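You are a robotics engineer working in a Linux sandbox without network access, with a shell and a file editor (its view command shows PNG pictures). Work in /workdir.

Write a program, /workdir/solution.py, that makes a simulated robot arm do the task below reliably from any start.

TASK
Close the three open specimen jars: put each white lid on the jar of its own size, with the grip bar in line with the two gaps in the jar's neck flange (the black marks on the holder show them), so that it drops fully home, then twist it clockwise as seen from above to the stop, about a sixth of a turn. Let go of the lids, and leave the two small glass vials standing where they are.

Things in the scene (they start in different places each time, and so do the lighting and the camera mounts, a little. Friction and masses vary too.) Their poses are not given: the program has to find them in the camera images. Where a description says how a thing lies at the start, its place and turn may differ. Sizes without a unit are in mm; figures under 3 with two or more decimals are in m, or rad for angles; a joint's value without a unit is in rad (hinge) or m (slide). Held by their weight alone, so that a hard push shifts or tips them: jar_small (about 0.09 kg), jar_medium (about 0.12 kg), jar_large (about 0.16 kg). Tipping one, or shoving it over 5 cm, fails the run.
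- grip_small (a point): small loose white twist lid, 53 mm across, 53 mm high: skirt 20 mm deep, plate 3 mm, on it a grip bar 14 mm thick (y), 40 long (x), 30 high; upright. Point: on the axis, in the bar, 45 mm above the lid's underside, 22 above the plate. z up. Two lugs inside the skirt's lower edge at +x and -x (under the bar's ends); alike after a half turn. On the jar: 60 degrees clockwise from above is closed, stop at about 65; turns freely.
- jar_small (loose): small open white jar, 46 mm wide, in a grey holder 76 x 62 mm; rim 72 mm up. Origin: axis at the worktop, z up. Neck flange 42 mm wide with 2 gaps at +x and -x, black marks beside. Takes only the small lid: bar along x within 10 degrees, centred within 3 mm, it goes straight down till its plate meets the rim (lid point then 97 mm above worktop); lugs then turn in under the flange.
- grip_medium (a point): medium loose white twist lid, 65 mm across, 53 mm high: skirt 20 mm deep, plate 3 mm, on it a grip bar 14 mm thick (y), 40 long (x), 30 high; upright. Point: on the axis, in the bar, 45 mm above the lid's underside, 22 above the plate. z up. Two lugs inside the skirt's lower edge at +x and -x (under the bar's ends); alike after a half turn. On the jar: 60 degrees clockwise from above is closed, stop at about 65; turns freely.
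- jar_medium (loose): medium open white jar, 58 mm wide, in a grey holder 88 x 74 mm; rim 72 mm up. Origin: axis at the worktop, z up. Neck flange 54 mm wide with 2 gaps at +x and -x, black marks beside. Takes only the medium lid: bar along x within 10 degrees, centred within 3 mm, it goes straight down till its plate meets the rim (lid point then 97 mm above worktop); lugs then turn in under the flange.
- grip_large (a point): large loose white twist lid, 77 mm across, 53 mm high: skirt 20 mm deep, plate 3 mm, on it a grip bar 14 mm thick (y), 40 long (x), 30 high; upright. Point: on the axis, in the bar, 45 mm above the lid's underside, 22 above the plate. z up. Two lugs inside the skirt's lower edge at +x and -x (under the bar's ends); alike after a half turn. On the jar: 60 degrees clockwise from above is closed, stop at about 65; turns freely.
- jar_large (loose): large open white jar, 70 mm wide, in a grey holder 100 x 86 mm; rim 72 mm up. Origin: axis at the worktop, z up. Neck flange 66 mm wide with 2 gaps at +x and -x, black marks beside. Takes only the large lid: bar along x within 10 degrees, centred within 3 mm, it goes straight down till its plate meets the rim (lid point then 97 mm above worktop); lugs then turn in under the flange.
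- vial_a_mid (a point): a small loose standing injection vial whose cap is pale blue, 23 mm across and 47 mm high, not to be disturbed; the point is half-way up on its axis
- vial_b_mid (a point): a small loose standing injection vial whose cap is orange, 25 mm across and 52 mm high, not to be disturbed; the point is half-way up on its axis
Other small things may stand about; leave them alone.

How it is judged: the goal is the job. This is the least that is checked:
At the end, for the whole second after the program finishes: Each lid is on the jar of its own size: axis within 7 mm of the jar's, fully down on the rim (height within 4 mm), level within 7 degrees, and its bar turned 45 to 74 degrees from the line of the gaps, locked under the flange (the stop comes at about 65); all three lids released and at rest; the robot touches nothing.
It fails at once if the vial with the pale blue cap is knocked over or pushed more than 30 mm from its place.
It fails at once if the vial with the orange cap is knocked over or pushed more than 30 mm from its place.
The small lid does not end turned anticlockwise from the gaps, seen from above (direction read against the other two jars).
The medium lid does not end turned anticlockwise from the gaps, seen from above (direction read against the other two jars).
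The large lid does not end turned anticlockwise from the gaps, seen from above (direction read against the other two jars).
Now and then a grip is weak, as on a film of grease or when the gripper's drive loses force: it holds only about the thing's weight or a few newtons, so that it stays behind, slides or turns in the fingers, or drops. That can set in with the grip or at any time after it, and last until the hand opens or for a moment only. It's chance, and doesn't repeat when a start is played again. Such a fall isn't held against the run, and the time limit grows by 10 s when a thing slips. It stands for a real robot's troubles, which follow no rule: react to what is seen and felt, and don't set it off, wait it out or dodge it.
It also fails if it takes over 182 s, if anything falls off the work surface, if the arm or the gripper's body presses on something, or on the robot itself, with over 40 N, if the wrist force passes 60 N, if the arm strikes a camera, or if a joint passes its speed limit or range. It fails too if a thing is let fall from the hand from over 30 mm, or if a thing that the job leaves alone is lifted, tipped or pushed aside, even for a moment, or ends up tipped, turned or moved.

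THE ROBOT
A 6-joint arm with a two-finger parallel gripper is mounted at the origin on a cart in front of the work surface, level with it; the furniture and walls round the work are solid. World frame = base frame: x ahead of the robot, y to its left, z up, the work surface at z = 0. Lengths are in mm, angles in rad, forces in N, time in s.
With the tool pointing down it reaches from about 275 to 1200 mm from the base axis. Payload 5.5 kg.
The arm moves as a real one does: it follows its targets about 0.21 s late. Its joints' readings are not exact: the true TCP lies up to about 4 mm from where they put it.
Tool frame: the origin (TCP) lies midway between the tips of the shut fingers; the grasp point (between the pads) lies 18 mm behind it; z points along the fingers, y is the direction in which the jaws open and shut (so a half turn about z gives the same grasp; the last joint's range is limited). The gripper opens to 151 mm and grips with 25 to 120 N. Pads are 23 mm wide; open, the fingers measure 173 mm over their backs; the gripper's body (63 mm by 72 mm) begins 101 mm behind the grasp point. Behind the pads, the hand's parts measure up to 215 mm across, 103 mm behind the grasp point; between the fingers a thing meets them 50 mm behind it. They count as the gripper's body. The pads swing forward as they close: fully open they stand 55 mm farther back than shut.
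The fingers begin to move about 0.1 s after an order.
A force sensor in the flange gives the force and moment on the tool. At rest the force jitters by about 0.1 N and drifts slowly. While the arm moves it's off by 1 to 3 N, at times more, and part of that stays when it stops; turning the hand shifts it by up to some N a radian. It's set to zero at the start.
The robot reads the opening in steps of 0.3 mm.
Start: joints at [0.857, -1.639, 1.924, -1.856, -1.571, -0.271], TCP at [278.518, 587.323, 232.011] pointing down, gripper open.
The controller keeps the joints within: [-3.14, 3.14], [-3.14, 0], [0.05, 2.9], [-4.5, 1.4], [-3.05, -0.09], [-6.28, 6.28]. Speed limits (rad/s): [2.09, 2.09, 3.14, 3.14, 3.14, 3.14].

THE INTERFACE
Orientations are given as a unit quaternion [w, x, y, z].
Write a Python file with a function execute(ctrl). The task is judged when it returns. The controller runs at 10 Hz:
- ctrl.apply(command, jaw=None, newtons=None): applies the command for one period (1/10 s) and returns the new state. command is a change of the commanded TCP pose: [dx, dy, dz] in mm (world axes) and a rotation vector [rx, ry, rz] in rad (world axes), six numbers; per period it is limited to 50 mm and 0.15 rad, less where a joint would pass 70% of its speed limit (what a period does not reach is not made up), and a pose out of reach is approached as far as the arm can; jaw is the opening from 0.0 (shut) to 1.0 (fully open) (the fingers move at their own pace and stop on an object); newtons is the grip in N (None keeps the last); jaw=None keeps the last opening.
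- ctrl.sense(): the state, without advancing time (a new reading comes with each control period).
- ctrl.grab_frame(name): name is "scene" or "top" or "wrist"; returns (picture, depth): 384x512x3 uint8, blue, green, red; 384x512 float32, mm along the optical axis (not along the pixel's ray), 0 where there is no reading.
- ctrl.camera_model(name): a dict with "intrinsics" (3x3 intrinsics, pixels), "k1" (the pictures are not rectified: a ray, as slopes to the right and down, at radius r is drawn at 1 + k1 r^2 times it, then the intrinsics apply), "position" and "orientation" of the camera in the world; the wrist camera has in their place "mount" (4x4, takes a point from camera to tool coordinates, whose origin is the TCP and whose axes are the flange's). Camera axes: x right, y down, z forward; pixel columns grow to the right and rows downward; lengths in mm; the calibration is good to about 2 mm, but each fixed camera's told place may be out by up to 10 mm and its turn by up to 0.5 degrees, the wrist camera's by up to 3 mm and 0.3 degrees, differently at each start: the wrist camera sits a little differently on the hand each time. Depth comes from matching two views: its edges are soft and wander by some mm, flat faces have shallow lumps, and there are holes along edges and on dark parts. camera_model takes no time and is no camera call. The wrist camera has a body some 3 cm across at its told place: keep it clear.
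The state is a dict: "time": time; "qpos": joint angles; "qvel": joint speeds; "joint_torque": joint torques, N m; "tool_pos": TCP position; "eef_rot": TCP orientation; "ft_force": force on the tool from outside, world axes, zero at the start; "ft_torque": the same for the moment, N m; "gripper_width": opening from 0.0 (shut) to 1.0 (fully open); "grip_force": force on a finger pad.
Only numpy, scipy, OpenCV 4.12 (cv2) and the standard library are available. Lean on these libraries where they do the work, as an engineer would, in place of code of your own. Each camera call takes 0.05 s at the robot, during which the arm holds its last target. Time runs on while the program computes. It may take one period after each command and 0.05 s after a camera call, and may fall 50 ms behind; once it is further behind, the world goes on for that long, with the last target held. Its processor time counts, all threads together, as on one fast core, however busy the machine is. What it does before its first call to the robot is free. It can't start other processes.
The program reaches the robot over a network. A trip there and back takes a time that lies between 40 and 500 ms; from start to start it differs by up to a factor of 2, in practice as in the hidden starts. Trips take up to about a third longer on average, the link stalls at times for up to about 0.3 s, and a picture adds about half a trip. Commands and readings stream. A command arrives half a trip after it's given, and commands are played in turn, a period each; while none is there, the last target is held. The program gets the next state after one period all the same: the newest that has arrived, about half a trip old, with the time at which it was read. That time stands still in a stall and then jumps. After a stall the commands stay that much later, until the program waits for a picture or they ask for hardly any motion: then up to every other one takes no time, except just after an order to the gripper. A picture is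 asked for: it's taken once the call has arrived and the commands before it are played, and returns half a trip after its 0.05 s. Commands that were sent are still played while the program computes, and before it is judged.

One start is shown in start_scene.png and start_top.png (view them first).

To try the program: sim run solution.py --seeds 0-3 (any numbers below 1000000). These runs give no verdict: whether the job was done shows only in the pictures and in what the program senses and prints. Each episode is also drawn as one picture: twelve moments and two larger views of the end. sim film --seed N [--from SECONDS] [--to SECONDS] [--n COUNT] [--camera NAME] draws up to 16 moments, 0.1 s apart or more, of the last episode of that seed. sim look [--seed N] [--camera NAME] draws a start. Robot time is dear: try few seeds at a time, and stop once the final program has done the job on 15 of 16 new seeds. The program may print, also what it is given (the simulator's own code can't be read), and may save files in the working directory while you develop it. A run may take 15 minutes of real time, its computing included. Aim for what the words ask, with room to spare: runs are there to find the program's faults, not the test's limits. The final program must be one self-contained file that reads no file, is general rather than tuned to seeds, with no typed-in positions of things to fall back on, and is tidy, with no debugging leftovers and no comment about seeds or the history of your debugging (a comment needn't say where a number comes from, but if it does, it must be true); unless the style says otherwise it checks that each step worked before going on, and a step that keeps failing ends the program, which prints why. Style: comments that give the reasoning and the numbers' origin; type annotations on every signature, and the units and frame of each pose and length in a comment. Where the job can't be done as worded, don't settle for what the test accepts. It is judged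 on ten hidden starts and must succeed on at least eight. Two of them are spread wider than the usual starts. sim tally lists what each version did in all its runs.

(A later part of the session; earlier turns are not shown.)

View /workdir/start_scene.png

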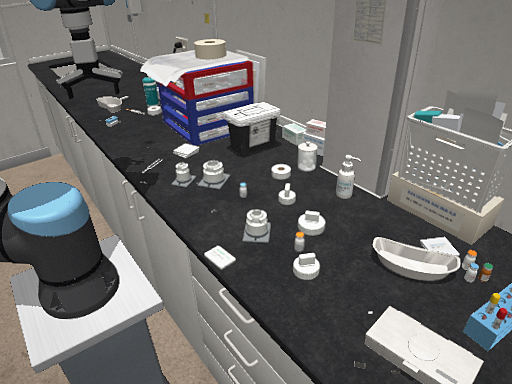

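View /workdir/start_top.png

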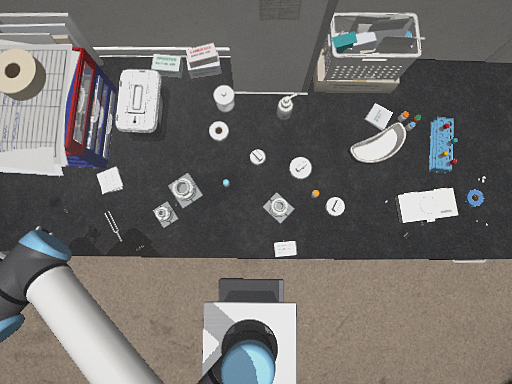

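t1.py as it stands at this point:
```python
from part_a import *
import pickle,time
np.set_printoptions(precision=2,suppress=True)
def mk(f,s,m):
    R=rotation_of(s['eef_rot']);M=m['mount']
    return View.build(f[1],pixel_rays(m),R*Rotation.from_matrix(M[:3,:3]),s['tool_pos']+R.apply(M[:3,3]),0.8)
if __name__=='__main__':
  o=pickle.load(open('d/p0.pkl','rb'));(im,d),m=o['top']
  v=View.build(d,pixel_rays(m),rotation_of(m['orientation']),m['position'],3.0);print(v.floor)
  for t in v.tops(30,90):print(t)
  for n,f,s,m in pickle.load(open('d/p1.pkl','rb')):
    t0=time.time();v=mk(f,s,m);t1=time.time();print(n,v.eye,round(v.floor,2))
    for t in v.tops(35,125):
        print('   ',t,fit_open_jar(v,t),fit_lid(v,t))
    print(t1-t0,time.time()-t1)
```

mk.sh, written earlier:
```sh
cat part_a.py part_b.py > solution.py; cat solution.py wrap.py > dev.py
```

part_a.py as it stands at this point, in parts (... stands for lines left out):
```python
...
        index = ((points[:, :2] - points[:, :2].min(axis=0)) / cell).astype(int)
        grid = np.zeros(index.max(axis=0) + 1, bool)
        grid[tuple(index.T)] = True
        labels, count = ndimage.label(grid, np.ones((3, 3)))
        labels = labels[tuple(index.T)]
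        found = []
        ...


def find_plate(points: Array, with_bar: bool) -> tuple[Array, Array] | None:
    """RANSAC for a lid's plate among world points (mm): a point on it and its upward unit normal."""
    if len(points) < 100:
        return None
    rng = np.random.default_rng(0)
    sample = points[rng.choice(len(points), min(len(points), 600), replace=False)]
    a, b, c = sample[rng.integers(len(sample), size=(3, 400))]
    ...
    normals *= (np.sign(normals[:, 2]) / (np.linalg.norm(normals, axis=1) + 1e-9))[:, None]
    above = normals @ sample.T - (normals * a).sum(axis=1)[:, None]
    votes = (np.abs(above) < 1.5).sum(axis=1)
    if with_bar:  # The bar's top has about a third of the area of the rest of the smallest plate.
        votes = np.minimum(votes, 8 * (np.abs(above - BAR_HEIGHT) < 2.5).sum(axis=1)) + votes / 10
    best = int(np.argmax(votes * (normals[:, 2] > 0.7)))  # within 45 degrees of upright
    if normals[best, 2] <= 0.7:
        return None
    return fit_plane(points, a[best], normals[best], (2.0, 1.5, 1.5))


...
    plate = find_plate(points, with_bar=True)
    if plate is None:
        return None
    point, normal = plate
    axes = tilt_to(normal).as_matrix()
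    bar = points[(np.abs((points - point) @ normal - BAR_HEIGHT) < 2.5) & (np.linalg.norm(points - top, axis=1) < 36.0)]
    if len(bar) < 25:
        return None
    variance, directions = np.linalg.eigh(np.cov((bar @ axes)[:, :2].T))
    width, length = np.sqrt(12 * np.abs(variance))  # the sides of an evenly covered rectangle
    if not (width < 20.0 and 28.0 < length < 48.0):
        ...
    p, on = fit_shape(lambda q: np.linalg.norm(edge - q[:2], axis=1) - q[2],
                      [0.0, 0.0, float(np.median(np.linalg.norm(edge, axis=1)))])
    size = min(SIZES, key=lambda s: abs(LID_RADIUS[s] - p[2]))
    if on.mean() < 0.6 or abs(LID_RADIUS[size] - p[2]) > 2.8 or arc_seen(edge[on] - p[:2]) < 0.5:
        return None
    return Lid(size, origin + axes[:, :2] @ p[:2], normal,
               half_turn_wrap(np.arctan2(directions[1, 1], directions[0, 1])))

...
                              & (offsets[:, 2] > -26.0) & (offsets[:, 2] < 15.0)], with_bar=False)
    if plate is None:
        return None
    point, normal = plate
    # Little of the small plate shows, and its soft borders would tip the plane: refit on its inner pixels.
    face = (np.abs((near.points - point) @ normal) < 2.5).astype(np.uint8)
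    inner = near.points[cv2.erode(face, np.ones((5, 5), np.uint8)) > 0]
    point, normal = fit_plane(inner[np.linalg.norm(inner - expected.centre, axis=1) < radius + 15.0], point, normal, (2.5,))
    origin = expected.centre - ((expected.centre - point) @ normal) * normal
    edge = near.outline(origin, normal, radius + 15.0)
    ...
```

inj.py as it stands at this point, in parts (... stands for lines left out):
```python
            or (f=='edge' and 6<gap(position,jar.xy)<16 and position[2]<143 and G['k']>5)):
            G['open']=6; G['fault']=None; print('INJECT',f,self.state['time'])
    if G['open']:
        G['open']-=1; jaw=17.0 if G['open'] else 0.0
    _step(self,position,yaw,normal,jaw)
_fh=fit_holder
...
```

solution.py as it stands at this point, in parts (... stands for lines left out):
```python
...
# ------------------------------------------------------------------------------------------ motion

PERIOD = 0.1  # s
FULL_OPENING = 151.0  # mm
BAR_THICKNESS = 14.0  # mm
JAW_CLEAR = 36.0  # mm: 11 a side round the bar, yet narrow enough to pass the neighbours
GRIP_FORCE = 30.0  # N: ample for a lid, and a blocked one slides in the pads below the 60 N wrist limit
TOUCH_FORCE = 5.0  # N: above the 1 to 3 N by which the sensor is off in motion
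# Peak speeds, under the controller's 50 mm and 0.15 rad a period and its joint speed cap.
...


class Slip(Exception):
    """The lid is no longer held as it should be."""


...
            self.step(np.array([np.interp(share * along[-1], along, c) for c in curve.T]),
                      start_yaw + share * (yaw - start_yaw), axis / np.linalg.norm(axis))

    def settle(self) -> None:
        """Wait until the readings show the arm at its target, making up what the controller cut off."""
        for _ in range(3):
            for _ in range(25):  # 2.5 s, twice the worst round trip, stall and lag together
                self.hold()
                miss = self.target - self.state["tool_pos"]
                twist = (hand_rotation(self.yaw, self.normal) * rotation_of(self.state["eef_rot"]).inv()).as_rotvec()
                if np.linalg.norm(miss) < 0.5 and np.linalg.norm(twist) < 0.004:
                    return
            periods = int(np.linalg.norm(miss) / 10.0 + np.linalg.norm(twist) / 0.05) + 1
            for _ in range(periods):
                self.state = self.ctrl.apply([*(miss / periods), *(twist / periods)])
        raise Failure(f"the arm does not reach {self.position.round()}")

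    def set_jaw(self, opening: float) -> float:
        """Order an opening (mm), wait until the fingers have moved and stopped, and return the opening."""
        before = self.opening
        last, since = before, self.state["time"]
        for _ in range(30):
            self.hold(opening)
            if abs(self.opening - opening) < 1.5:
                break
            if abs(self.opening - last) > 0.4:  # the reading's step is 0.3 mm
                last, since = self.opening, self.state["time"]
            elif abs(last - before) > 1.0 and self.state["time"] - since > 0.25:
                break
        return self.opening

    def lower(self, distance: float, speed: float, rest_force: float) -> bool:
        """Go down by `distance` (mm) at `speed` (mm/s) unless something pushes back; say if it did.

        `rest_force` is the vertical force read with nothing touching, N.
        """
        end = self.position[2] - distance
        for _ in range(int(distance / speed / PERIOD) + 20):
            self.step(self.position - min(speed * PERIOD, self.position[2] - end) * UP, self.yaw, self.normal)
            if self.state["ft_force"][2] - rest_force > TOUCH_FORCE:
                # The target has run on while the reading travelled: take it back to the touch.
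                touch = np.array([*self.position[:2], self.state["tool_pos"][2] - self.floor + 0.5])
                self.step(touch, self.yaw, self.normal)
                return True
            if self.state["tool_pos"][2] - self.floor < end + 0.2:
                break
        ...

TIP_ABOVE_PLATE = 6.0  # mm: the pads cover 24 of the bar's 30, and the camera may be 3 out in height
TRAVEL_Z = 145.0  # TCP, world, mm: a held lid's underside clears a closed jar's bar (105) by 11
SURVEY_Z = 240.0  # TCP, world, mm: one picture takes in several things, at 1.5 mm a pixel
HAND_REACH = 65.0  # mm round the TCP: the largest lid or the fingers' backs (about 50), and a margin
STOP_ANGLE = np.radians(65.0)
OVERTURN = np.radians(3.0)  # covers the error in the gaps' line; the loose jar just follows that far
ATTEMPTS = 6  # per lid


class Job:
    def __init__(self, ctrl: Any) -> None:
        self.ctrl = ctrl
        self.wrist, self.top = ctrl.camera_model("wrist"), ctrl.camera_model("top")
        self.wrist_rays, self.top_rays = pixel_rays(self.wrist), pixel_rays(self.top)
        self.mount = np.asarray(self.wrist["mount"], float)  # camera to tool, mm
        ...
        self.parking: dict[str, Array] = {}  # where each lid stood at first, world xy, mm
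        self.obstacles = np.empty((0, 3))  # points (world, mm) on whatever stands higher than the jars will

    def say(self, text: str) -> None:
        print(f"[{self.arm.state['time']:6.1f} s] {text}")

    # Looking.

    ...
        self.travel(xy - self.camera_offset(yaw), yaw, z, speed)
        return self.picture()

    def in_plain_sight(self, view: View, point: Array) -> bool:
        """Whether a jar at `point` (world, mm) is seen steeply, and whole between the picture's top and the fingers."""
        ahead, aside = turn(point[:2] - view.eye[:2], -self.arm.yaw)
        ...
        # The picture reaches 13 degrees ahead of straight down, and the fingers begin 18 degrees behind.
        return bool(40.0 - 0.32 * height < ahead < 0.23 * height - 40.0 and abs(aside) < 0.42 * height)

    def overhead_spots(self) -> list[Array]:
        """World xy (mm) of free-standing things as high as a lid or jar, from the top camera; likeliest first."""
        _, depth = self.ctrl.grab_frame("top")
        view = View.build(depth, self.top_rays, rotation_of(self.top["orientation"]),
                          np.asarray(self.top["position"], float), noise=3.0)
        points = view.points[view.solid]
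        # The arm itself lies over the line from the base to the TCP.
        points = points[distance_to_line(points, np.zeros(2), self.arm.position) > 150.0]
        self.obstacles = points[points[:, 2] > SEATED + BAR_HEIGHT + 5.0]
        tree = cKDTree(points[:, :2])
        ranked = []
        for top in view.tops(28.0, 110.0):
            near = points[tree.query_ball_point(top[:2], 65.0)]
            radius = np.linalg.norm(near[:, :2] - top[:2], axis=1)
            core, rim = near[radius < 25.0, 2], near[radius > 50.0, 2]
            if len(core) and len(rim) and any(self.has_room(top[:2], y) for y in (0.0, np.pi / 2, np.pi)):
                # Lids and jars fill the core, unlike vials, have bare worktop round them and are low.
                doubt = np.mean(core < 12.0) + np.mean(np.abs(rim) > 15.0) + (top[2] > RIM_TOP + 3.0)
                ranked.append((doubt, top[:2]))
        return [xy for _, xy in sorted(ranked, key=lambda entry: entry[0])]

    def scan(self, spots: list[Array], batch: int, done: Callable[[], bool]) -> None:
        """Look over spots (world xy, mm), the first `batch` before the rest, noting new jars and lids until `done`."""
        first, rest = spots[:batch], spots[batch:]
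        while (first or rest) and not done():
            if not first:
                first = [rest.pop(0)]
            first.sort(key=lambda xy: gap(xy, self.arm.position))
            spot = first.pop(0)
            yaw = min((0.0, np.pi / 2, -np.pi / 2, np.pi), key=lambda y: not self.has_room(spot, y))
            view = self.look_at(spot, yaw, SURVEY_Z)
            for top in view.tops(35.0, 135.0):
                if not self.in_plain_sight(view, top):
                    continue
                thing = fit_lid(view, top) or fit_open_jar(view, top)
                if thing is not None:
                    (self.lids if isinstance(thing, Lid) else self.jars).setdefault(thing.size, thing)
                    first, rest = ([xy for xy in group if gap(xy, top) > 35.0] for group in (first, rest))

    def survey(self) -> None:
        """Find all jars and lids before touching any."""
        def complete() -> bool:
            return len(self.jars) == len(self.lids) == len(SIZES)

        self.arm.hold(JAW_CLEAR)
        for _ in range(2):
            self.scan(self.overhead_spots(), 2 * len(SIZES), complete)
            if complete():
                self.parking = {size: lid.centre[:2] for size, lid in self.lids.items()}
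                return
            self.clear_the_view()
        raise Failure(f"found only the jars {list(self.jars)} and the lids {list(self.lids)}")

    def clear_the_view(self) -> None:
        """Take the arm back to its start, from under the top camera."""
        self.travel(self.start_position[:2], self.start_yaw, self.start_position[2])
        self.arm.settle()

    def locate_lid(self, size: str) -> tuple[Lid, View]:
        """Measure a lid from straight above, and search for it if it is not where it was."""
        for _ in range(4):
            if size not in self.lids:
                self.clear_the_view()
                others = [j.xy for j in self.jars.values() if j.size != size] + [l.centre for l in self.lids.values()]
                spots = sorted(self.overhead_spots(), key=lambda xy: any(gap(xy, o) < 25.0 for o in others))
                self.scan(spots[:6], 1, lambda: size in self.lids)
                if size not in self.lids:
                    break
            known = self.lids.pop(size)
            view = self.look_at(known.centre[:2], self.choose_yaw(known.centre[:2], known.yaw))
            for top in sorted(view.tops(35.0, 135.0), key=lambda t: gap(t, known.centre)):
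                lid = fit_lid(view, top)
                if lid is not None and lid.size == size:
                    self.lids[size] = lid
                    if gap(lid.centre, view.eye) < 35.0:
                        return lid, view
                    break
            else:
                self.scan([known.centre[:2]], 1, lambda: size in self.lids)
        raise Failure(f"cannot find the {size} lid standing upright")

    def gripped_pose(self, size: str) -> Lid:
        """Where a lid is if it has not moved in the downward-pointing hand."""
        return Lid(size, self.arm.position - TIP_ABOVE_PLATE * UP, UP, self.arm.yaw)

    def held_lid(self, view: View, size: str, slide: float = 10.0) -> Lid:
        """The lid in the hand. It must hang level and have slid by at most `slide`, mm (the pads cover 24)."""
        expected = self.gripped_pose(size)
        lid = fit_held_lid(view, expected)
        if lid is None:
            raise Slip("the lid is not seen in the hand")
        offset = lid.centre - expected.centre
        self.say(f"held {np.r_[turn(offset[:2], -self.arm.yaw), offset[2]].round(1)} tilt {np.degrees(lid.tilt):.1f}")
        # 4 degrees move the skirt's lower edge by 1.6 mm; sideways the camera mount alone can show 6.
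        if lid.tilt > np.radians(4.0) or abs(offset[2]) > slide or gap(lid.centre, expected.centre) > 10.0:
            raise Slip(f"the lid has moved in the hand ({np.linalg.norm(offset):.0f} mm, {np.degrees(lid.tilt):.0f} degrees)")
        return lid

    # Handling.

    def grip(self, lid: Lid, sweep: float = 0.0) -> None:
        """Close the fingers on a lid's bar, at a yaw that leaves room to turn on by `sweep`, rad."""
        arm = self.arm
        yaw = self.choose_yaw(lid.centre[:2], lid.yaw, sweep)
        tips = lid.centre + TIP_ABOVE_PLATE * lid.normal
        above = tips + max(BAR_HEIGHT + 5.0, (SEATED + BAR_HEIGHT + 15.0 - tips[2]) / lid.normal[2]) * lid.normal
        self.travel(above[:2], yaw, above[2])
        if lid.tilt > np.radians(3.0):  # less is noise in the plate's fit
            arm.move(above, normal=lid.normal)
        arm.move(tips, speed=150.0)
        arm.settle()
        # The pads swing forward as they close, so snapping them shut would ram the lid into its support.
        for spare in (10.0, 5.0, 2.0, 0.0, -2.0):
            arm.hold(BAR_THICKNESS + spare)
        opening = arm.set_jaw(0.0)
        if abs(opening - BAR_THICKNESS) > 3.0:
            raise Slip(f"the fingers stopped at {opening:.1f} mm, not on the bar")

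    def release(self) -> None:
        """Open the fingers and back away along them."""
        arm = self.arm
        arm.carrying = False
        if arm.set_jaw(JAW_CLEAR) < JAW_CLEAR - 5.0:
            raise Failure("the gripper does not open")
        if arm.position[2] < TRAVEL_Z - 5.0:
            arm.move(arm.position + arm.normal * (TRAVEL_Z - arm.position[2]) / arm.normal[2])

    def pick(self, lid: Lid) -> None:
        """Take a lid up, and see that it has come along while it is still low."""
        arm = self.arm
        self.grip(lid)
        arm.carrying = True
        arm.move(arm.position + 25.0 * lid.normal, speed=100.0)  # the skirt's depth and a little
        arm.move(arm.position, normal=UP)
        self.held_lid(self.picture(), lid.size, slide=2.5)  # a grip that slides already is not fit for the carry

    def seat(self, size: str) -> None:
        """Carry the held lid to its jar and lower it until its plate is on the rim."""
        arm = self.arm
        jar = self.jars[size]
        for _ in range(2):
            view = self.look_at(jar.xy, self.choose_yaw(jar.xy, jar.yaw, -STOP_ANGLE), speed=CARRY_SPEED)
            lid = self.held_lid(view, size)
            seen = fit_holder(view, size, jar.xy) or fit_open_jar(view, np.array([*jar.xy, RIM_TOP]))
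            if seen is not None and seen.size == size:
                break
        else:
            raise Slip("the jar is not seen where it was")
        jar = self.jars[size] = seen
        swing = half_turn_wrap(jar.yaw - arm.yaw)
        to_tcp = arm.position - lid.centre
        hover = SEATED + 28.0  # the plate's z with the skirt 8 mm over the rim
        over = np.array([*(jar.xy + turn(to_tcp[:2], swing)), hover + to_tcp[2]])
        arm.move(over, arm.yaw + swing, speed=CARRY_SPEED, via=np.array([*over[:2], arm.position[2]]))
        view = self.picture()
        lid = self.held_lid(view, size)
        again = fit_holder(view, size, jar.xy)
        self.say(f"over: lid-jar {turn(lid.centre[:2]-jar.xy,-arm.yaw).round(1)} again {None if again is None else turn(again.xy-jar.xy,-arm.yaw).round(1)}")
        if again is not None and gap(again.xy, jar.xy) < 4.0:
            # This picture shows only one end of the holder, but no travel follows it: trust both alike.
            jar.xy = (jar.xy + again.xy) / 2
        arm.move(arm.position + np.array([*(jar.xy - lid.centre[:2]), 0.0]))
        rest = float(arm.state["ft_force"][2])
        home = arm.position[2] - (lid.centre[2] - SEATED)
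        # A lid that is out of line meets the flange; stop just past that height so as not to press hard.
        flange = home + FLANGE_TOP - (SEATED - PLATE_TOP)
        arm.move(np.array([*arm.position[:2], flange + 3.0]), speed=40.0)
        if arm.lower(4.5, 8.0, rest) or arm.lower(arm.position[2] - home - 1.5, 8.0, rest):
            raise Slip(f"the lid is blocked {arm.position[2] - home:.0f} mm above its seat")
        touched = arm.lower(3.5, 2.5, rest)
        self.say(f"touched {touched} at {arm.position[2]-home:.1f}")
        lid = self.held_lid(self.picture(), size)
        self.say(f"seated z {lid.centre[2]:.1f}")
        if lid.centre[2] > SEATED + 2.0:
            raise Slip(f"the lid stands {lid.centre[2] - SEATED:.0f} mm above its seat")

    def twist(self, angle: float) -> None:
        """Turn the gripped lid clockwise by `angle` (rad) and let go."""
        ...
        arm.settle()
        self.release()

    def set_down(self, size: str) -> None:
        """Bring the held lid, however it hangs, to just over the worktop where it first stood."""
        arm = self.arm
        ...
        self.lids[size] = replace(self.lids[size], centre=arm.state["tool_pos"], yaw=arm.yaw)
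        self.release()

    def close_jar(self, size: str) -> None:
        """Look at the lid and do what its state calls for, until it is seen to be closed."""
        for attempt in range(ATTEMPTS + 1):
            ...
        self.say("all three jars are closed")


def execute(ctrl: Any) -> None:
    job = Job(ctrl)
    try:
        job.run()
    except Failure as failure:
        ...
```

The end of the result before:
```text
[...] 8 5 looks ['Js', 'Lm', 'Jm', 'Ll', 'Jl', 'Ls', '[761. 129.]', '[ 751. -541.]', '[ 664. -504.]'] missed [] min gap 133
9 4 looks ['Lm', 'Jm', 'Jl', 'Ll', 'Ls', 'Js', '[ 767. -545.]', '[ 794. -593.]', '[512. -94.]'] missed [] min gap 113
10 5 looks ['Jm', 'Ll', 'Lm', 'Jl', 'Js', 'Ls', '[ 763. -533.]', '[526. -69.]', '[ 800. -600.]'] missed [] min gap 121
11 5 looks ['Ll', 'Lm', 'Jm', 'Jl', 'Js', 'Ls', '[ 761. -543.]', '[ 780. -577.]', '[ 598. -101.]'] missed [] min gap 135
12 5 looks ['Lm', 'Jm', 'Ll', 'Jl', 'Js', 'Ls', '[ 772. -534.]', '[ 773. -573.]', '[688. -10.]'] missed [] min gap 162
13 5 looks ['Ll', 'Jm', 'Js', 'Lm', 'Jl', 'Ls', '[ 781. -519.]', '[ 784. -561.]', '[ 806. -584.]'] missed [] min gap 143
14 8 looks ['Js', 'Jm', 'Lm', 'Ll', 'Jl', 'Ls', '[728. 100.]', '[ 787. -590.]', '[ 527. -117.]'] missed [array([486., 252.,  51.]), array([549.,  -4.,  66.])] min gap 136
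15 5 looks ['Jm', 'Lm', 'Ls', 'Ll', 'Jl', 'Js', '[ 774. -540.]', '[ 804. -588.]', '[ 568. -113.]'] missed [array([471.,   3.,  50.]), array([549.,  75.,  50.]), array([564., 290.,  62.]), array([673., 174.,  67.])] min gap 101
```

```bash
cd /workdir; cat > t5.py <<'E'
import pickle,sys,numpy as np,solution
from solution import *
from t1 import mk
np.set_printoptions(precision=2,suppress=True,linewidth=200)
def tr(fr,ev,arg):
    if fr.f_code.co_name in('fit_lid','fit_holder','fit_open_jar'):
        def loc(fr,ev,arg):
            if ev=='return':
                L=fr.f_locals; print('    ',fr.f_code.co_name,fr.f_lineno,{k:L[k] for k in('normal','point','width','length','p','radius','size') if k in L},L['on'].mean() if 'on' in L else '',len(L.get('bar',[])))
            return loc
        return loc
for r,xy in [(0,(523,189)),(5,(602,-162)),(14,(486,252)),(14,(549,-4)),(15,(471,3)),(15,(549,75))]:
    log,fr=pickle.load(open(f'd/r{r}.pkl','rb'))
    for k,f,s,m in fr[1:]:
        if k!='wrist' or s['tool_pos'][2]<200: break
        v=mk(f,s,m)
        for t in v.tops(35,135):
            if gap(t,np.array(xy))<1.5 and not(fit_lid(v,t) or fit_open_jar(v,t)):
                print(r,t,'rel',t-v.eye);sys.settrace(tr);fit_lid(v,t) or fit_open_jar(v,t);sys.settrace(None)
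E
python3 t5.py
```

```text
0 [523.22 188.56  66.49] rel [ -67.47 -116.57 -394.85]
     fit_lid 288 {'normal': array([-0.01, -0.01,  1.  ]), 'point': array([515.86, 177.86,  18.31]), 'width': np.float64(8.994188065706101), 'length': np.float64(32.36071020557113), 'p': array([-15.11, -21.4 ,  35.98]), 'size': 'large'} 1.0 162
     fit_holder 227 {'p': array([  5.92, -11.13,   2.55,   6.24]), 'size': 'large'} 0.6926952141057935 0
     fit_open_jar 241 {'radius': np.float64(35.125720040889064)}  0
5 [ 601.8  -162.17   52.18] rel [-102.06 -103.98 -409.53]
     fit_lid 288 {'normal': array([0.06, 0.12, 0.99]), 'point': array([ 608.  , -151.01,   23.39]), 'width': np.float64(6.311596147951579), 'length': np.float64(33.97341572516286), 'p': array([ 5.68,  3.79, 23.57]), 'size': 'small'} 0.9701492537313433 46
     fit_open_jar 238 {}  0
14 [486.4  252.42  51.49] rel [   5.74   -0.25 -845.6 ]
     fit_lid 270 {}  0
     fit_open_jar 238 {}  0
14 [549.44  -3.93  66.11] rel [-108.02   78.43 -396.98]
     fit_lid 288 {'normal': array([0.05, 0.02, 1.  ]), 'point': array([538.31,   0.33,  17.63]), 'width': np.float64(19.115141541952884), 'length': np.float64(44.86071442497088), 'p': array([-15.49,  16.36,  33.75]), 'size': 'medium'} 1.0 57
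     fit_holder 227 {'p': array([ 0.62, -4.79,  2.57, -0.1 ]), 'size': 'large'} 0.585480093676815 0
     fit_open_jar 241 {'radius': np.float64(31.817589163145513)}  0
15 [471.4    3.39  50.45] rel [ -91.76 -281.37 -895.68]
     fit_lid 275 {'normal': array([0.06, 0.04, 1.  ]), 'point': array([478.01,  18.55,  23.48])}  0
     fit_open_jar 238 {}  0
15 [549.04  74.94  49.53] rel [ -14.12 -209.82 -896.6 ]
     fit_lid 270 {}  0
     fit_open_jar 238 {}  0
```

```bash
cd /workdir; python3 - <<'E'
a=open('part_a.py').read()
a=a.replace('''    point, normal = plate
    axes = tilt_to''','''    point, normal = plate
    for level in (PLATE_TOP, SEATED):
        # At these heights a lid rests on its whole skirt or on the rim, so any slight tilt is noise.
        if abs(point[2] - level) < 1.5 and normal[2] > np.cos(np.radians(5.0)):
            normal = UP
    axes = tilt_to''')
a=a.replace('''    if on.mean() < 0.6 or abs(LID_RADIUS[size] - p[2]) > 2.8 or arc_seen(edge[on] - p[:2]) < 0.5:
        return None
''','''    # A lid's outline is a good circle of a known size, centred on the bar.
    if (on.mean() < 0.6 or arc_seen(edge[on] - p[:2]) < 0.5 or abs(LID_RADIUS[size] - p[2]) > 2.8
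            or np.linalg.norm(p[:2]) > 8.0):
        return None
''')
a=a.replace("    if with_bar:  # The bar's top has about a third of the area of the rest of the smallest plate.\n","    if with_bar:  # The largest plate has about 8 times the area of its bar's top.\n")
a=a.replace("labels, count = ndimage","labels, _ = ndimage")
a=a.replace('''    """RANSAC for a lid's plate among world points (mm): a point on it and its upward unit normal."""''','''    """RANSAC for a lid's plate among world points (mm): a point on it and its upward unit normal.

    With `with_bar`, a plane counts in full only if there are also points a bar's height above it.
    """''')
a=a.replace('''    if normals[best, 2] <= 0.7:
        return None
''','''    if normals[best, 2] <= 0.7:
        return None
''')
open('part_a.py','w').write(a)

b=open('part_b.py').read()
def cut(b,s,e,new):
    i=b.index(s); j=b.index(e,i); return b[:i]+new+b[j:]
b=cut(b,"    def settle(","    def lower(",'''    def settle(self) -> None:
        """Wait until the readings show the arm at its target, making up what the controller cut off."""
        for _ in range(3):
            for _ in range(LONGEST_WAIT):
                self.hold()
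                miss = self.target - self.state["tool_pos"]
                twist = (hand_rotation(self.yaw, self.normal) * rotation_of(self.state["eef_rot"]).inv()).as_rotvec()
                if np.linalg.norm(miss) < 0.5 and np.linalg.norm(twist) < 0.004:
                    return
            if np.linalg.norm(miss) < 2.0 and np.linalg.norm(twist) < 0.02:
                return  # held off by a light touch, which pushing on would only make harder
            periods = int(np.linalg.norm(miss) / 10.0 + np.linalg.norm(twist) / 0.05) + 1
            for _ in range(periods):
                self.state = self.ctrl.apply([*(miss / periods), *(twist / periods)])
        raise Failure(f"the arm does not reach {self.position.round()}")

    def open_fingers(self) -> None:
        """Open far enough to clear a bar, and wait until the reading shows it."""
        self.carrying = False
        for _ in range(LONGEST_WAIT):
            self.hold(JAW_CLEAR)
            if self.opening > JAW_CLEAR - 5.0:
                return
        raise Failure("the gripper does not open")

    def close_fingers(self) -> None:
        """Close on a bar, and wait until the fingers have stopped."""
        # The pads swing forward as they close, so snapping them shut would ram the lid into its support.
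        for spare in (10.0, 5.0, 2.0, 0.0, -2.0):
            self.hold(BAR_THICKNESS + spare)
        last, since = self.opening, self.state["time"]
        for _ in range(LONGEST_WAIT):
            self.hold(0.0)
            if abs(self.opening - last) > 0.4:  # the reading's step is 0.3 mm
                last, since = self.opening, self.state["time"]
            elif last < JAW_CLEAR - 5.0 and self.state["time"] - since > 0.25:
                break
        if abs(self.opening - BAR_THICKNESS) > 3.0:  # a gripped bar reads about 1.5 mm thin
            raise Slip(f"the fingers stopped at {self.opening:.1f} mm, not on the bar")

''')
b=b.replace("FULL_OPENING = 151","LONGEST_WAIT = 25  # periods: about twice the worst round trip, stall and lag together\nFULL_OPENING = 151")
b=b.replace("int(distance / speed / PERIOD) + 20","int(distance / speed / PERIOD) + LONGEST_WAIT")
b=b.replace("GRIP_FORCE = 30.0  # N: ample for a lid, and a blocked one slides in the pads below the 60 N wrist limit","GRIP_FORCE = 30.0  # N: near the gripper's least, and ample for a lid that turns freely")
b=b.replace('''        `rest_force` is the vertical force read with nothing touching, N.
''','''        `rest_force` is the vertical force read with nothing touching, N. The arm was measured to give
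        about 12 N/mm and the reading comes up to a second late, so callers keep the strokes short or slow.
''')
b=b.replace("SURVEY_Z = 240.0  # TCP, world, mm: one picture takes in several things, at 1.5 mm a pixel","SEARCH_Z = 300.0  # TCP, world, mm: a wider picture, still sharp enough to know a lid")
b=cut(b,"    def in_plain_sight(","    def gripped_pose(",'''    def overhead_spots(self) -> list[Array]:
        """World xy (mm) of free-standing things as high as a lid or jar, from the top camera; likeliest first."""
        _, depth = self.ctrl.grab_frame("top")
        view = View.build(depth, self.top_rays, rotation_of(self.top["orientation"]),
                          np.asarray(self.top["position"], float), noise=3.0)
        points = view.points[view.solid]
        high = points[points[:, 2] > SEATED + BAR_HEIGHT + 5.0][::4]
        # The arm itself lies over the line from the base to the TCP, its links set off to the side.
        self.obstacles = high[distance_to_line(high, np.zeros(2), self.arm.position) > 260.0]
        tree = cKDTree(points[:, :2])
        ranked = []
        for top in view.tops(28.0, 110.0):
            near = points[tree.query_ball_point(top[:2], 65.0)]
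            radius = np.linalg.norm(near[:, :2] - top[:2], axis=1)
            core, rim = near[radius < 25.0, 2], near[radius > 50.0, 2]
            if len(core) and len(rim) and self.looking_yaw(top[:2]) is not None:
                # Lids and jars fill the core, unlike vials, have bare worktop round them and are low.
                doubt = np.mean(core < 12.0) + np.mean(np.abs(rim) > 15.0) + (top[2] > RIM_TOP + 3.0)
                ranked.append((doubt, top[:2]))
        return [xy for _, xy in sorted(ranked, key=lambda entry: entry[0])]

    def looking_yaw(self, xy: Array) -> float | None:
        """A hand yaw (rad) that has room over `xy` (world, mm), if there is any."""
        return next((yaw for yaw in (0.0, np.pi / 2, -np.pi / 2, np.pi) if self.has_room(xy, yaw)), None)

    def survey(self) -> None:
        """Find all jars and lids before touching any, by looking down on the top camera's spots."""
        self.arm.hold(JAW_CLEAR)
        for _ in range(2):
            known = [jar.xy for jar in self.jars.values()] + [lid.centre for lid in self.lids.values()]
            spots = [xy for xy in self.overhead_spots() if all(gap(xy, k) > 30.0 for k in known)][:10]
            while spots:
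                # Of the likeliest spots, as many as there are things missing, the nearest comes next.
                missing = 2 * len(SIZES) - len(self.jars) - len(self.lids)
                spot = spots.pop(int(np.argmin([gap(xy, self.arm.position) for xy in spots[:missing]])))
                view = self.look_at(spot, self.looking_yaw(spot))
                for top in tops_near(view, spot, 35.0):
                    thing = fit_open_jar(view, top) or fit_lid(view, top)
                    if thing is not None:
                        (self.lids if isinstance(thing, Lid) else self.jars).setdefault(thing.size, thing)
                        break
                if len(self.jars) == len(self.lids) == len(SIZES):
                    self.parking = {size: lid.centre[:2] for size, lid in self.lids.items()}
                    return
            self.clear_the_view()
        raise Failure(f"found only the jars {list(self.jars)} and the lids {list(self.lids)}")

    def clear_the_view(self) -> None:
        """Take the arm back to its start, from under the top camera."""
        self.travel(self.start_position[:2], self.start_yaw, self.start_position[2])
        self.arm.settle()

    def search_lid(self, size: str) -> Lid:
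        """Find a lid that fell: from higher up where it was lost, then by the top camera."""
        lost = self.lids[size].centre
        lid = lid_near(self.look_at(lost[:2], self.arm.yaw, SEARCH_Z), size, lost)
        if lid is not None:
            return lid
        self.clear_the_view()
        others = [other.centre for other in self.lids.values() if other.size != size]
        spots = [xy for xy in self.overhead_spots() if all(gap(xy, other) > 25.0 for other in others)]
        for spot in sorted(spots[:5], key=lambda xy: gap(xy, lost)):
            lid = lid_near(self.look_at(spot, self.looking_yaw(spot)), size, spot)
            if lid is not None:
                return lid
        raise Failure(f"the {size} lid is nowhere to be seen bar upwards; it may have fallen over")

    def locate_lid(self, size: str) -> tuple[Lid, View]:
        """Measure a lid from straight above, with the hand turned to its bar; also gives that picture."""
        for _ in range(4):
            known = self.lids[size]
            view = self.look_at(known.centre[:2], self.choose_yaw(known.centre[:2], known.yaw))
            lid = lid_near(view, size, known.centre)
            self.lids[size] = lid or self.search_lid(size)
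            if lid is not None and gap(lid.centre, view.eye) < 35.0:
                return lid, view
        raise Failure(f"cannot get a clear picture of the {size} lid")

    def locate_jar(self, view: View, size: str) -> Jar:
        """Measure an open jar again; a falling lid may have shifted it."""
        place = self.jars[size].xy
        for top in tops_near(view, place, 60.0):
            jar = fit_open_jar(view, top)
            if jar is not None and jar.size == size:
                return jar
        jar = fit_holder(view, size, place)
        if jar is None:
            raise Slip("the jar is not seen where it was")
        return jar

''')
b=cut(b,"        self.say(f\"held {","        # 4 degrees","")
b=cut(b,"        if lid.tilt > np.radians(4.0) or","        return lid\n",'''        if lid.tilt > np.radians(4.0) or abs(offset[2]) > slide or gap(lid.centre, expected.centre) > 10.0:
            raise Slip(f"the lid has moved in the hand by {np.linalg.norm(offset):.0f} mm "
                       f"and {np.degrees(lid.tilt):.0f} degrees")
''')
b=b.replace("; sideways the camera mount alone can show 6.","; sideways, the camera mount's error alone can be 6 mm.")
b=cut(b,"    def grip(","    def set_down(",'''    def grip(self, lid: Lid, sweep: float = 0.0) -> None:
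        """Close the fingers on a lid's bar, at a yaw that leaves room to turn on by `sweep`, rad."""
        arm = self.arm
        tips = lid.centre + TIP_ABOVE_PLATE * lid.normal
        # The last stretch runs along the lid's axis, from above both its own bar and a closed jar's.
        stretch = max(BAR_HEIGHT + 5.0, (SEATED + BAR_HEIGHT + 15.0 - tips[2]) / lid.normal[2])
        above = tips + stretch * lid.normal
        self.travel(above[:2], self.choose_yaw(lid.centre[:2], lid.yaw, sweep), above[2])
        arm.move(above, normal=lid.normal)
        arm.move(tips, speed=150.0)
        arm.settle()
        arm.close_fingers()

    def release(self) -> None:
        """Open the fingers and back away along them."""
        arm = self.arm
        arm.open_fingers()
        if arm.position[2] < TRAVEL_Z:
            arm.move(arm.position + arm.normal * (TRAVEL_Z - arm.position[2]) / arm.normal[2])

    def pick(self, lid: Lid) -> None:
        """Take a lid up, and see that it has come along while it is still low."""
        arm = self.arm
        self.grip(lid)
        arm.carrying = True
        arm.move(arm.position + 25.0 * lid.normal, speed=100.0)  # the skirt's depth and a little
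        arm.move(arm.position, normal=UP)
        self.held_lid(self.picture(), lid.size, slide=2.5)  # a grip that slides already is not fit for the carry

    def align(self, size: str) -> Lid:
        """Carry the held lid to just over its jar, centred and in line with the gaps; gives its pose there."""
        arm = self.arm
        jar = self.jars[size]
        view = self.look_at(jar.xy, self.choose_yaw(jar.xy, jar.yaw, -STOP_ANGLE), speed=CARRY_SPEED)
        lid = self.held_lid(view, size)
        jar = self.jars[size] = self.locate_jar(view, size)
        swing = half_turn_wrap(jar.yaw - arm.yaw)
        to_tcp = arm.position - lid.centre
        hover = RIM_TOP + 8.0 + PLATE_TOP  # the plate's z with the skirt 8 mm over the rim
        over = np.array([*(jar.xy + turn(to_tcp[:2], swing)), hover + to_tcp[2]])
        arm.move(over, arm.yaw + swing, speed=CARRY_SPEED, via=np.array([*over[:2], arm.position[2]]))
        view = self.picture()
        lid = self.held_lid(view, size)
        again = fit_holder(view, size, jar.xy)
        if again is not None and gap(again.xy, jar.xy) < 4.0:
            # This picture shows only one end of the holder, but no travel follows it: trust both alike.
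            jar.xy = (jar.xy + again.xy) / 2
        shift = np.array([*(jar.xy - lid.centre[:2]), 0.0])
        arm.move(arm.position + shift)
        return replace(lid, centre=lid.centre + shift)

    def seat(self, lid: Lid) -> None:
        """Lower the held, aligned lid until its plate is on the rim."""
        arm = self.arm
        rest = float(arm.state["ft_force"][2])
        home = arm.position[2] - (lid.centre[2] - SEATED)  # TCP z with the lid home, world, mm
        flange = home + FLANGE_TOP - (SEATED - PLATE_TOP)  # TCP z at which a lid out of line meets the flange
        arm.move(np.array([*arm.position[:2], flange + 3.0]), speed=40.0)
        # Each stroke ends at most 2 mm past a height where a touch can come, so that none presses hard.
        if arm.lower(4.5, 8.0, rest) or arm.lower(arm.position[2] - home - 1.5, 8.0, rest):
            raise Slip(f"the lid is blocked {arm.position[2] - home:.0f} mm above its seat")
        arm.lower(3.5, 2.5, rest)
        # A weak grip lets the lid slide without any force to feel, so the picture has the last word.
        height = self.held_lid(self.picture(), lid.size).centre[2] - SEATED
        if height > 2.0:
            raise Slip(f"the lid stands {height:.0f} mm above its seat")

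    def twist(self, angle: float) -> None:
        """Turn the gripped lid clockwise by `angle` (rad) and let go."""
        arm = self.arm
        arm.carrying = False
        arm.move(arm.position, arm.yaw - angle)
        arm.settle()
        self.release()

''')
b=cut(b,"    def close_jar(","def execute(",'''    def turn_on_jar(self, lid: Lid, view: View) -> float | None:
        """How far (rad, clockwise) a lid that is home on its jar is turned from the gaps; None if it is not home."""
        if abs(lid.centre[2] - SEATED) > 3.0 or lid.tilt > np.radians(5.0):
            return None
        jar = self.jars[lid.size] = fit_holder(view, lid.size, lid.centre) or self.jars[lid.size]
        if gap(lid.centre, jar.xy) > 6.0:  # more than the skirt's play round the neck
            return None
        turned = half_turn_wrap(jar.yaw - lid.yaw)
        self.say(f"{lid.size}: on its jar, turned {np.degrees(turned):.0f} degrees, "
                 f"{gap(lid.centre, jar.xy):.1f} mm off centre, {lid.centre[2] - SEATED:+.1f} mm in height")
        return turned

    def close_jar(self, size: str) -> None:
        """Look at the lid and do what its state calls for, until it is seen to be closed."""
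        for attempt in range(ATTEMPTS + 1):
            lid, view = self.locate_lid(size)
            turned = self.turn_on_jar(lid, view)
            if turned is not None and turned > CLOSED_ANGLE:
                return
            if attempt == ATTEMPTS:
                raise Failure(f"the {size} jar is still not closed after {ATTEMPTS} attempts")
            try:
                if turned is None:
                    self.pick(lid)
                    self.seat(self.align(size))
                    turned = 0.0
                else:
                    self.grip(lid, turned - STOP_ANGLE)
                self.twist(STOP_ANGLE + OVERTURN - turned)
                self.lids[size] = Lid(size, np.array([*self.jars[size].xy, SEATED]), UP, self.arm.yaw)
            except Slip as slip:
                self.say(f"{size}: {slip}")
                self.recover(size)

    def run(self) -> None:
        """Close the jars, always taking the nearest lid next."""
        self.survey()
        self.say("found the three jars and the three lids")
        waiting = list(SIZES)
        while waiting:
            waiting.sort(key=lambda size: gap(self.lids[size].centre, self.arm.position))
            self.close_jar(waiting.pop(0))
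        self.say("all three jars are closed")


''')
b=b.replace("ATTEMPTS = 6","CLOSED_ANGLE = np.radians(58.0)  # the sheet's 60 degrees, less the scatter in reading the bar's line\nATTEMPTS = 6")
b=b.replace("class Job:\n",'class Job:\n    """What is known of the scene, and the steps of the task."""\n\n')
b=b.replace('''    def say(self, text: str) -> None:
''','''    def say(self, text: str) -> None:
        """Print a line of progress with the robot's time."""
''')
b=b.replace('''def execute(ctrl: Any) -> None:
''','''def execute(ctrl: Any) -> None:
    """Do the task, or print why it cannot be finished."""
''')
b=b.replace('"""The lid is no longer held as it should be."""','"""An attempt at a lid has gone wrong in a way that another attempt can put right."""')
open('part_b.py','w').write(b)
open('part_a.py','a').write('''

def tops_near(view: View, place: Array, reach: float) -> list[Array]:
    """Tops (world, mm) of a height that a lid or jar can have, within `reach` of `place`; nearest first."""
    # From below a standing lid's bar (53) to above the bar of one perched on a rim (125).
    return sorted((top for top in view.tops(35.0, 135.0) if gap(top, place) < reach), key=lambda top: gap(top, place))


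def lid_near(view: View, size: str, place: Array) -> Lid | None:
    """The loose lid of this size that the picture shows nearest to `place` (world, mm)."""
    lids = (fit_lid(view, top) for top in tops_near(view, place, 250.0))
    return next((lid for lid in lids if lid is not None and lid.size == size), None)
''')
w=open('inj.py').read()
open('inj.py','w').write(w.replace("G['open']-=1; jaw=17.0","G['open']-=1; jaw=17.0"))
E
sh mk.sh
cat > t6.py <<'E'
# replay all logged straight-down frames through the present fits
import pickle,sys,numpy as np,collections
from solution import *
from t1 import mk
c=collections.Counter()
for r in range(16):
    log,fr=pickle.load(open(f'd/r{r}.pkl','rb'))
    for k,f,s,m in fr:
        if k!='wrist' or not 135<s['tool_pos'][2]<250: continue
        v=mk(f,s,m)
        for t in tops_near(v,v.eye,35)[:1]:
            j,l=fit_open_jar(v,t),fit_lid(v,t)
            c[(j is not None,l is not None)]+=1
            if (j is None)==(l is None): print(r,round(s['time'],1),t.round(),j,l)
print(c)
E
python3 t6.py
(cat dev.py; echo "FAULTS=['over','edge',None,'over']"; cat inj.py) > inj1.py
sim run inj1.py --seeds 17-18
```

```text
0 38.6 [516. 184. 105.] Jar(size='large', xy=array([516.32, 184.1 ]), yaw=0.9507104750419533) Lid(size='large', centre=array([515.78, 184.29,  74.95]), normal=array([0., 0., 1.]), yaw=-0.19897206073694207)
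0 65.6 [ 519. -271.  105.] Jar(size='medium', xy=array([ 512.94, -257.7 ]), yaw=-1.1950019181800977) Lid(size='small', centre=array([ 517.89, -270.47,   75.  ]), normal=array([0., 0., 1.]), yaw=-0.7372680217164622)
0 90.9 [548.  17. 105.] Jar(size='large', xy=array([553.24,   4.57]), yaw=-1.1408592448103554) Lid(size='medium', centre=array([548.  ,  16.36,  74.94]), normal=array([0., 0., 1.]), yaw=-0.7039991179896994)
1 36.0 [ 577. -316.  105.] Jar(size='large', xy=array([ 570.69, -306.16]), yaw=-0.9727844221720963) Lid(size='medium', centre=array([ 577.59, -316.58,   75.45]), normal=array([0., 0., 1.]), yaw=-0.5148237523665298)
2 34.2 [621. 241. 105.] Jar(size='large', xy=array([626.44, 227.7 ]), yaw=-1.2078970009677503) Lid(size='medium', centre=array([620.65, 241.64,  75.18]), normal=array([0., 0., 1.]), yaw=-0.7349026942855947)
2 60.2 [ 545. -332.  105.] Jar(size='medium', xy=array([ 543.04, -319.07]), yaw=-1.3975492521129826) Lid(size='small', centre=array([ 545.01, -331.31,   75.21]), normal=array([0., 0., 1.]), yaw=-0.9730754433607904)
2 85.4 [ 657. -169.  105.] Jar(size='large', xy=array([ 657.46, -170.89]), yaw=0.11274709988411225) Lid(size='large', centre=array([ 656.9 , -168.21,   75.26]), normal=array([0., 0., 1.]), yaw=-1.0351192439534467)
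3 66.4 [528. 326. 104.] Jar(size='large', xy=array([528.7 , 325.11]), yaw=0.030520645830477866) Lid(size='large', centre=array([528.35, 326.63,  74.83]), normal=array([0., 0., 1.]), yaw=-1.1072328023568465)
3 93.4 [386. 299. 104.] Jar(size='medium', xy=array([386.65, 310.69]), yaw=1.5525694127665175) Lid(size='small', centre=array([385.71, 299.75,  74.8 ]), normal=array([0., 0., 1.]), yaw=-1.1380851757407364)
4 42.5 [491. 201. 105.] Jar(size='large', xy=array([489.9 , 202.76]), yaw=0.28678400663563264) Lid(size='large', centre=array([490.61, 201.71,  75.23]), normal=array([0., 0., 1.]), yaw=-0.8511521879389736)
4 68.0 [ 684. -187.  105.] Jar(size='large', xy=array([ 671.24, -176.68]), yaw=-0.6645223812303076) Lid(size='medium', centre=array([ 683.67, -186.95,   75.22]), normal=array([0., 0., 1.]), yaw=-0.21281395846536455)
5 58.5 [453. 147. 105.] Jar(size='medium', xy=array([448.77, 160.35]), yaw=-1.28926668805848) Lid(size='small', centre=array([453.5 , 146.19,  75.29]), normal=array([0., 0., 1.]), yaw=-0.8240833939718488)
5 83.3 [445. -51. 105.] Jar(size='large', xy=array([444.53, -49.66]), yaw=0.48328564419872366) Lid(size='large', centre=array([445.27, -50.91,  75.23]), normal=array([0., 0., 1.]), yaw=-0.6762398934251648)
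6 58.9 [438. 315. 105.] Jar(size='large', xy=array([437.93, 315.85]), yaw=0.9650124321729363) Lid(size='large', centre=array([438.52, 315.51,  75.14]), normal=array([0., 0., 1.]), yaw=-0.1891723863653887)
6 83.2 [ 476. -231.  105.] Jar(size='large', xy=array([ 484.04, -239.17]), yaw=-0.807869941906969) Lid(size='medium', centre=array([ 476.49, -231.1 ,   75.14]), normal=array([0., 0., 1.]), yaw=-0.35516428040563497)
7 37.2 [680. -84. 105.] Jar(size='large', xy=array([684.03, -95.83]), yaw=-1.1808446385107318) Lid(size='medium', centre=array([679.04, -83.56,  74.93]), normal=array([0., 0., 1.]), yaw=-0.7349441957831666)
7 63.3 [560. 241. 104.] Jar(size='large', xy=array([559.8 , 241.06]), yaw=0.24193995906147747) Lid(size='large', centre=array([560.  , 241.61,  74.93]), normal=array([0., 0., 1.]), yaw=-0.8617858652376671)
7 90.6 [ 397. -214.  105.] Jar(size='medium', xy=array([ 392.21, -201.14]), yaw=-1.2306287817959407) Lid(size='small', centre=array([ 397.05, -214.08,   74.98]), normal=array([0., 0., 1.]), yaw=-0.7691827740373531)
8 85.5 [644.   1. 105.] Jar(size='large', xy=array([644.88,  -0.31]), yaw=0.01854107461149912) Lid(size='large', centre=array([644.66,   1.17,  75.13]), normal=array([0., 0., 1.]), yaw=-1.1156251627973077)
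9 40.0 [649.  36. 104.] Jar(size='medium', xy=array([658.33,  26.97]), yaw=-0.7547201485861561) Lid(size='small', centre=array([648.88,  35.75,  74.7 ]), normal=array([0., 0., 1.]), yaw=-0.28441441827632463)
9 68.7 [ 538. -196.  104.] Jar(size='large', xy=array([ 538.09, -195.99]), yaw=0.9346657560179228) Lid(size='large', centre=array([ 538.56, -196.16,   74.6 ]), normal=array([0., 0., 1.]), yaw=-0.2045504524132129)
9 97.1 [522. 116. 104.] Jar(size='large', xy=array([532.22, 108.2 ]), yaw=-0.6630208029157938) Lid(size='medium', centre=array([521.87, 115.71,  74.61]), normal=array([0., 0., 1.]), yaw=-0.2107974137444737)
10 64.9 [441. 344. 105.] Jar(size='large', xy=array([439.84, 345.18]), yaw=0.846868600045521) Lid(size='large', centre=array([441.58, 343.8 ,  75.11]), normal=array([0., 0., 1.]), yaw=-0.24626566143884432)
11 38.8 [ 578. -317.  105.] Jar(size='large', xy=array([ 578.28, -316.98]), yaw=0.5168042716992858) Lid(size='large', centre=array([ 577.61, -316.98,   74.96]), normal=array([0., 0., 1.]), yaw=-0.620436465002598)
11 65.2 [696. -84. 105.] Jar(size='medium', xy=array([694.46, -98.81]), yaw=1.5380463859941744) Lid(size='small', centre=array([694.81, -83.23,  75.01]), normal=array([0., 0., 1.]), yaw=-1.1704356375654008)
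12 43.3 [ 548. -320.  105.] Jar(size='large', xy=array([ 556.68, -329.24]), yaw=-0.8085204265635619) Lid(size='medium', centre=array([ 547.82, -320.08,   74.88]), normal=array([0., 0., 1.]), yaw=-0.3721154936045057)
12 71.7 [ 574. -115.  105.] Jar(size='large', xy=array([ 571.98, -113.62]), yaw=0.45685328921996504) Lid(size='large', centre=array([ 573.24, -114.91,   74.82]), normal=array([0., 0., 1.]), yaw=-0.6825024461877209)
12 102.0 [ 391. -281.  104.] Jar(size='medium', xy=array([ 391.89, -294.44]), yaw=-1.4909408175352135) Lid(size='small', centre=array([ 390.86, -281.14,   74.89]), normal=array([0., 0., 1.]), yaw=-1.0055545362594058)
14 18.7 [ 781. -573.   47.] None None
14 22.1 [ 536. -111.   52.] None None
14 25.4 [ 816. -546.   51.] None None
14 29.5 [547.  98.  47.] None None
14 58.8 [547. 282.  49.] None None
14 68.5 [ 536. -111.   51.] None None
14 71.9 [ 781. -573.   46.] None None
15 55.1 [ 403. -238.  104.] Jar(size='large', xy=array([ 414.21, -247.52]), yaw=-0.7332558690557285) Lid(size='medium', centre=array([ 403.04, -237.46,   74.93]), normal=array([0., 0., 1.]), yaw=-0.24704528773507572)
15 87.8 [653. 183. 104.] Jar(size='large', xy=array([653.68, 181.53]), yaw=0.9301918276617318) Lid(size='large', centre=array([652.51, 182.32,  74.89]), normal=array([0., 0., 1.]), yaw=-0.18017930144446126)
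15 114.5 [524. 196.  46.] None None
15 118.8 [ 784. -569.   47.] None None
15 120.8 [ 811. -593.   47.] None None
15 124.1 [ 566. -111.   52.] None None
15 127.4 [ 819. -545.   51.] None None
Counter({(False, True): 100, (True, False): 83, (True, True): 30, (False, False): 12})
seed 17: ran (52.31 s, 0.29 s of it while the program computed)
  peaks (forces smoothed over 0.04 s; joint_speed as a share of its limit): {'wrist_N': 5.04, 'joint_speed': 0.47}
  printed:
    [  14.0 s] found the three jars and the three lids
    [  16.5 s] PICK Lid(size='large', centre=array([ 596.78, -235.92,   23.01]), normal=array([0., 0., 1.]), yaw=-0.47479158017643375) fault over
    INJECT over 27.8917
    [  28.9 s] large: the lid left the fingers
    [  50.4 s] giving up: the large lid is nowhere to be seen bar upwards; it may have fallen over
    weak []
    dump 17
seed 18: ran (52.08 s, 0.26 s of it while the program computed)
  peaks (forces smoothed over 0.04 s; joint_speed as a share of its limit): {'wrist_N': 5.3, 'joint_speed': 0.43}
  printed:
    [  14.1 s] found the three jars and the three lids
    [  17.1 s] PICK Lid(size='medium', centre=array([ 465.83, -242.8 ,   23.06]), normal=array([0., 0., 1.]), yaw=-1.5503438713015258) fault over
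    INJECT over 28.6333
    [  29.6 s] medium: the lid left the fingers
    [  50.2 s] giving up: the medium lid is nowhere to be seen bar upwards; it may have fallen over
    weak []
    dump 16
seed 17 drawn, picture: /workdir/pics/film_20_17.png
seed 18 drawn, picture: /workdir/pics/film_20_18.png
2 run
```

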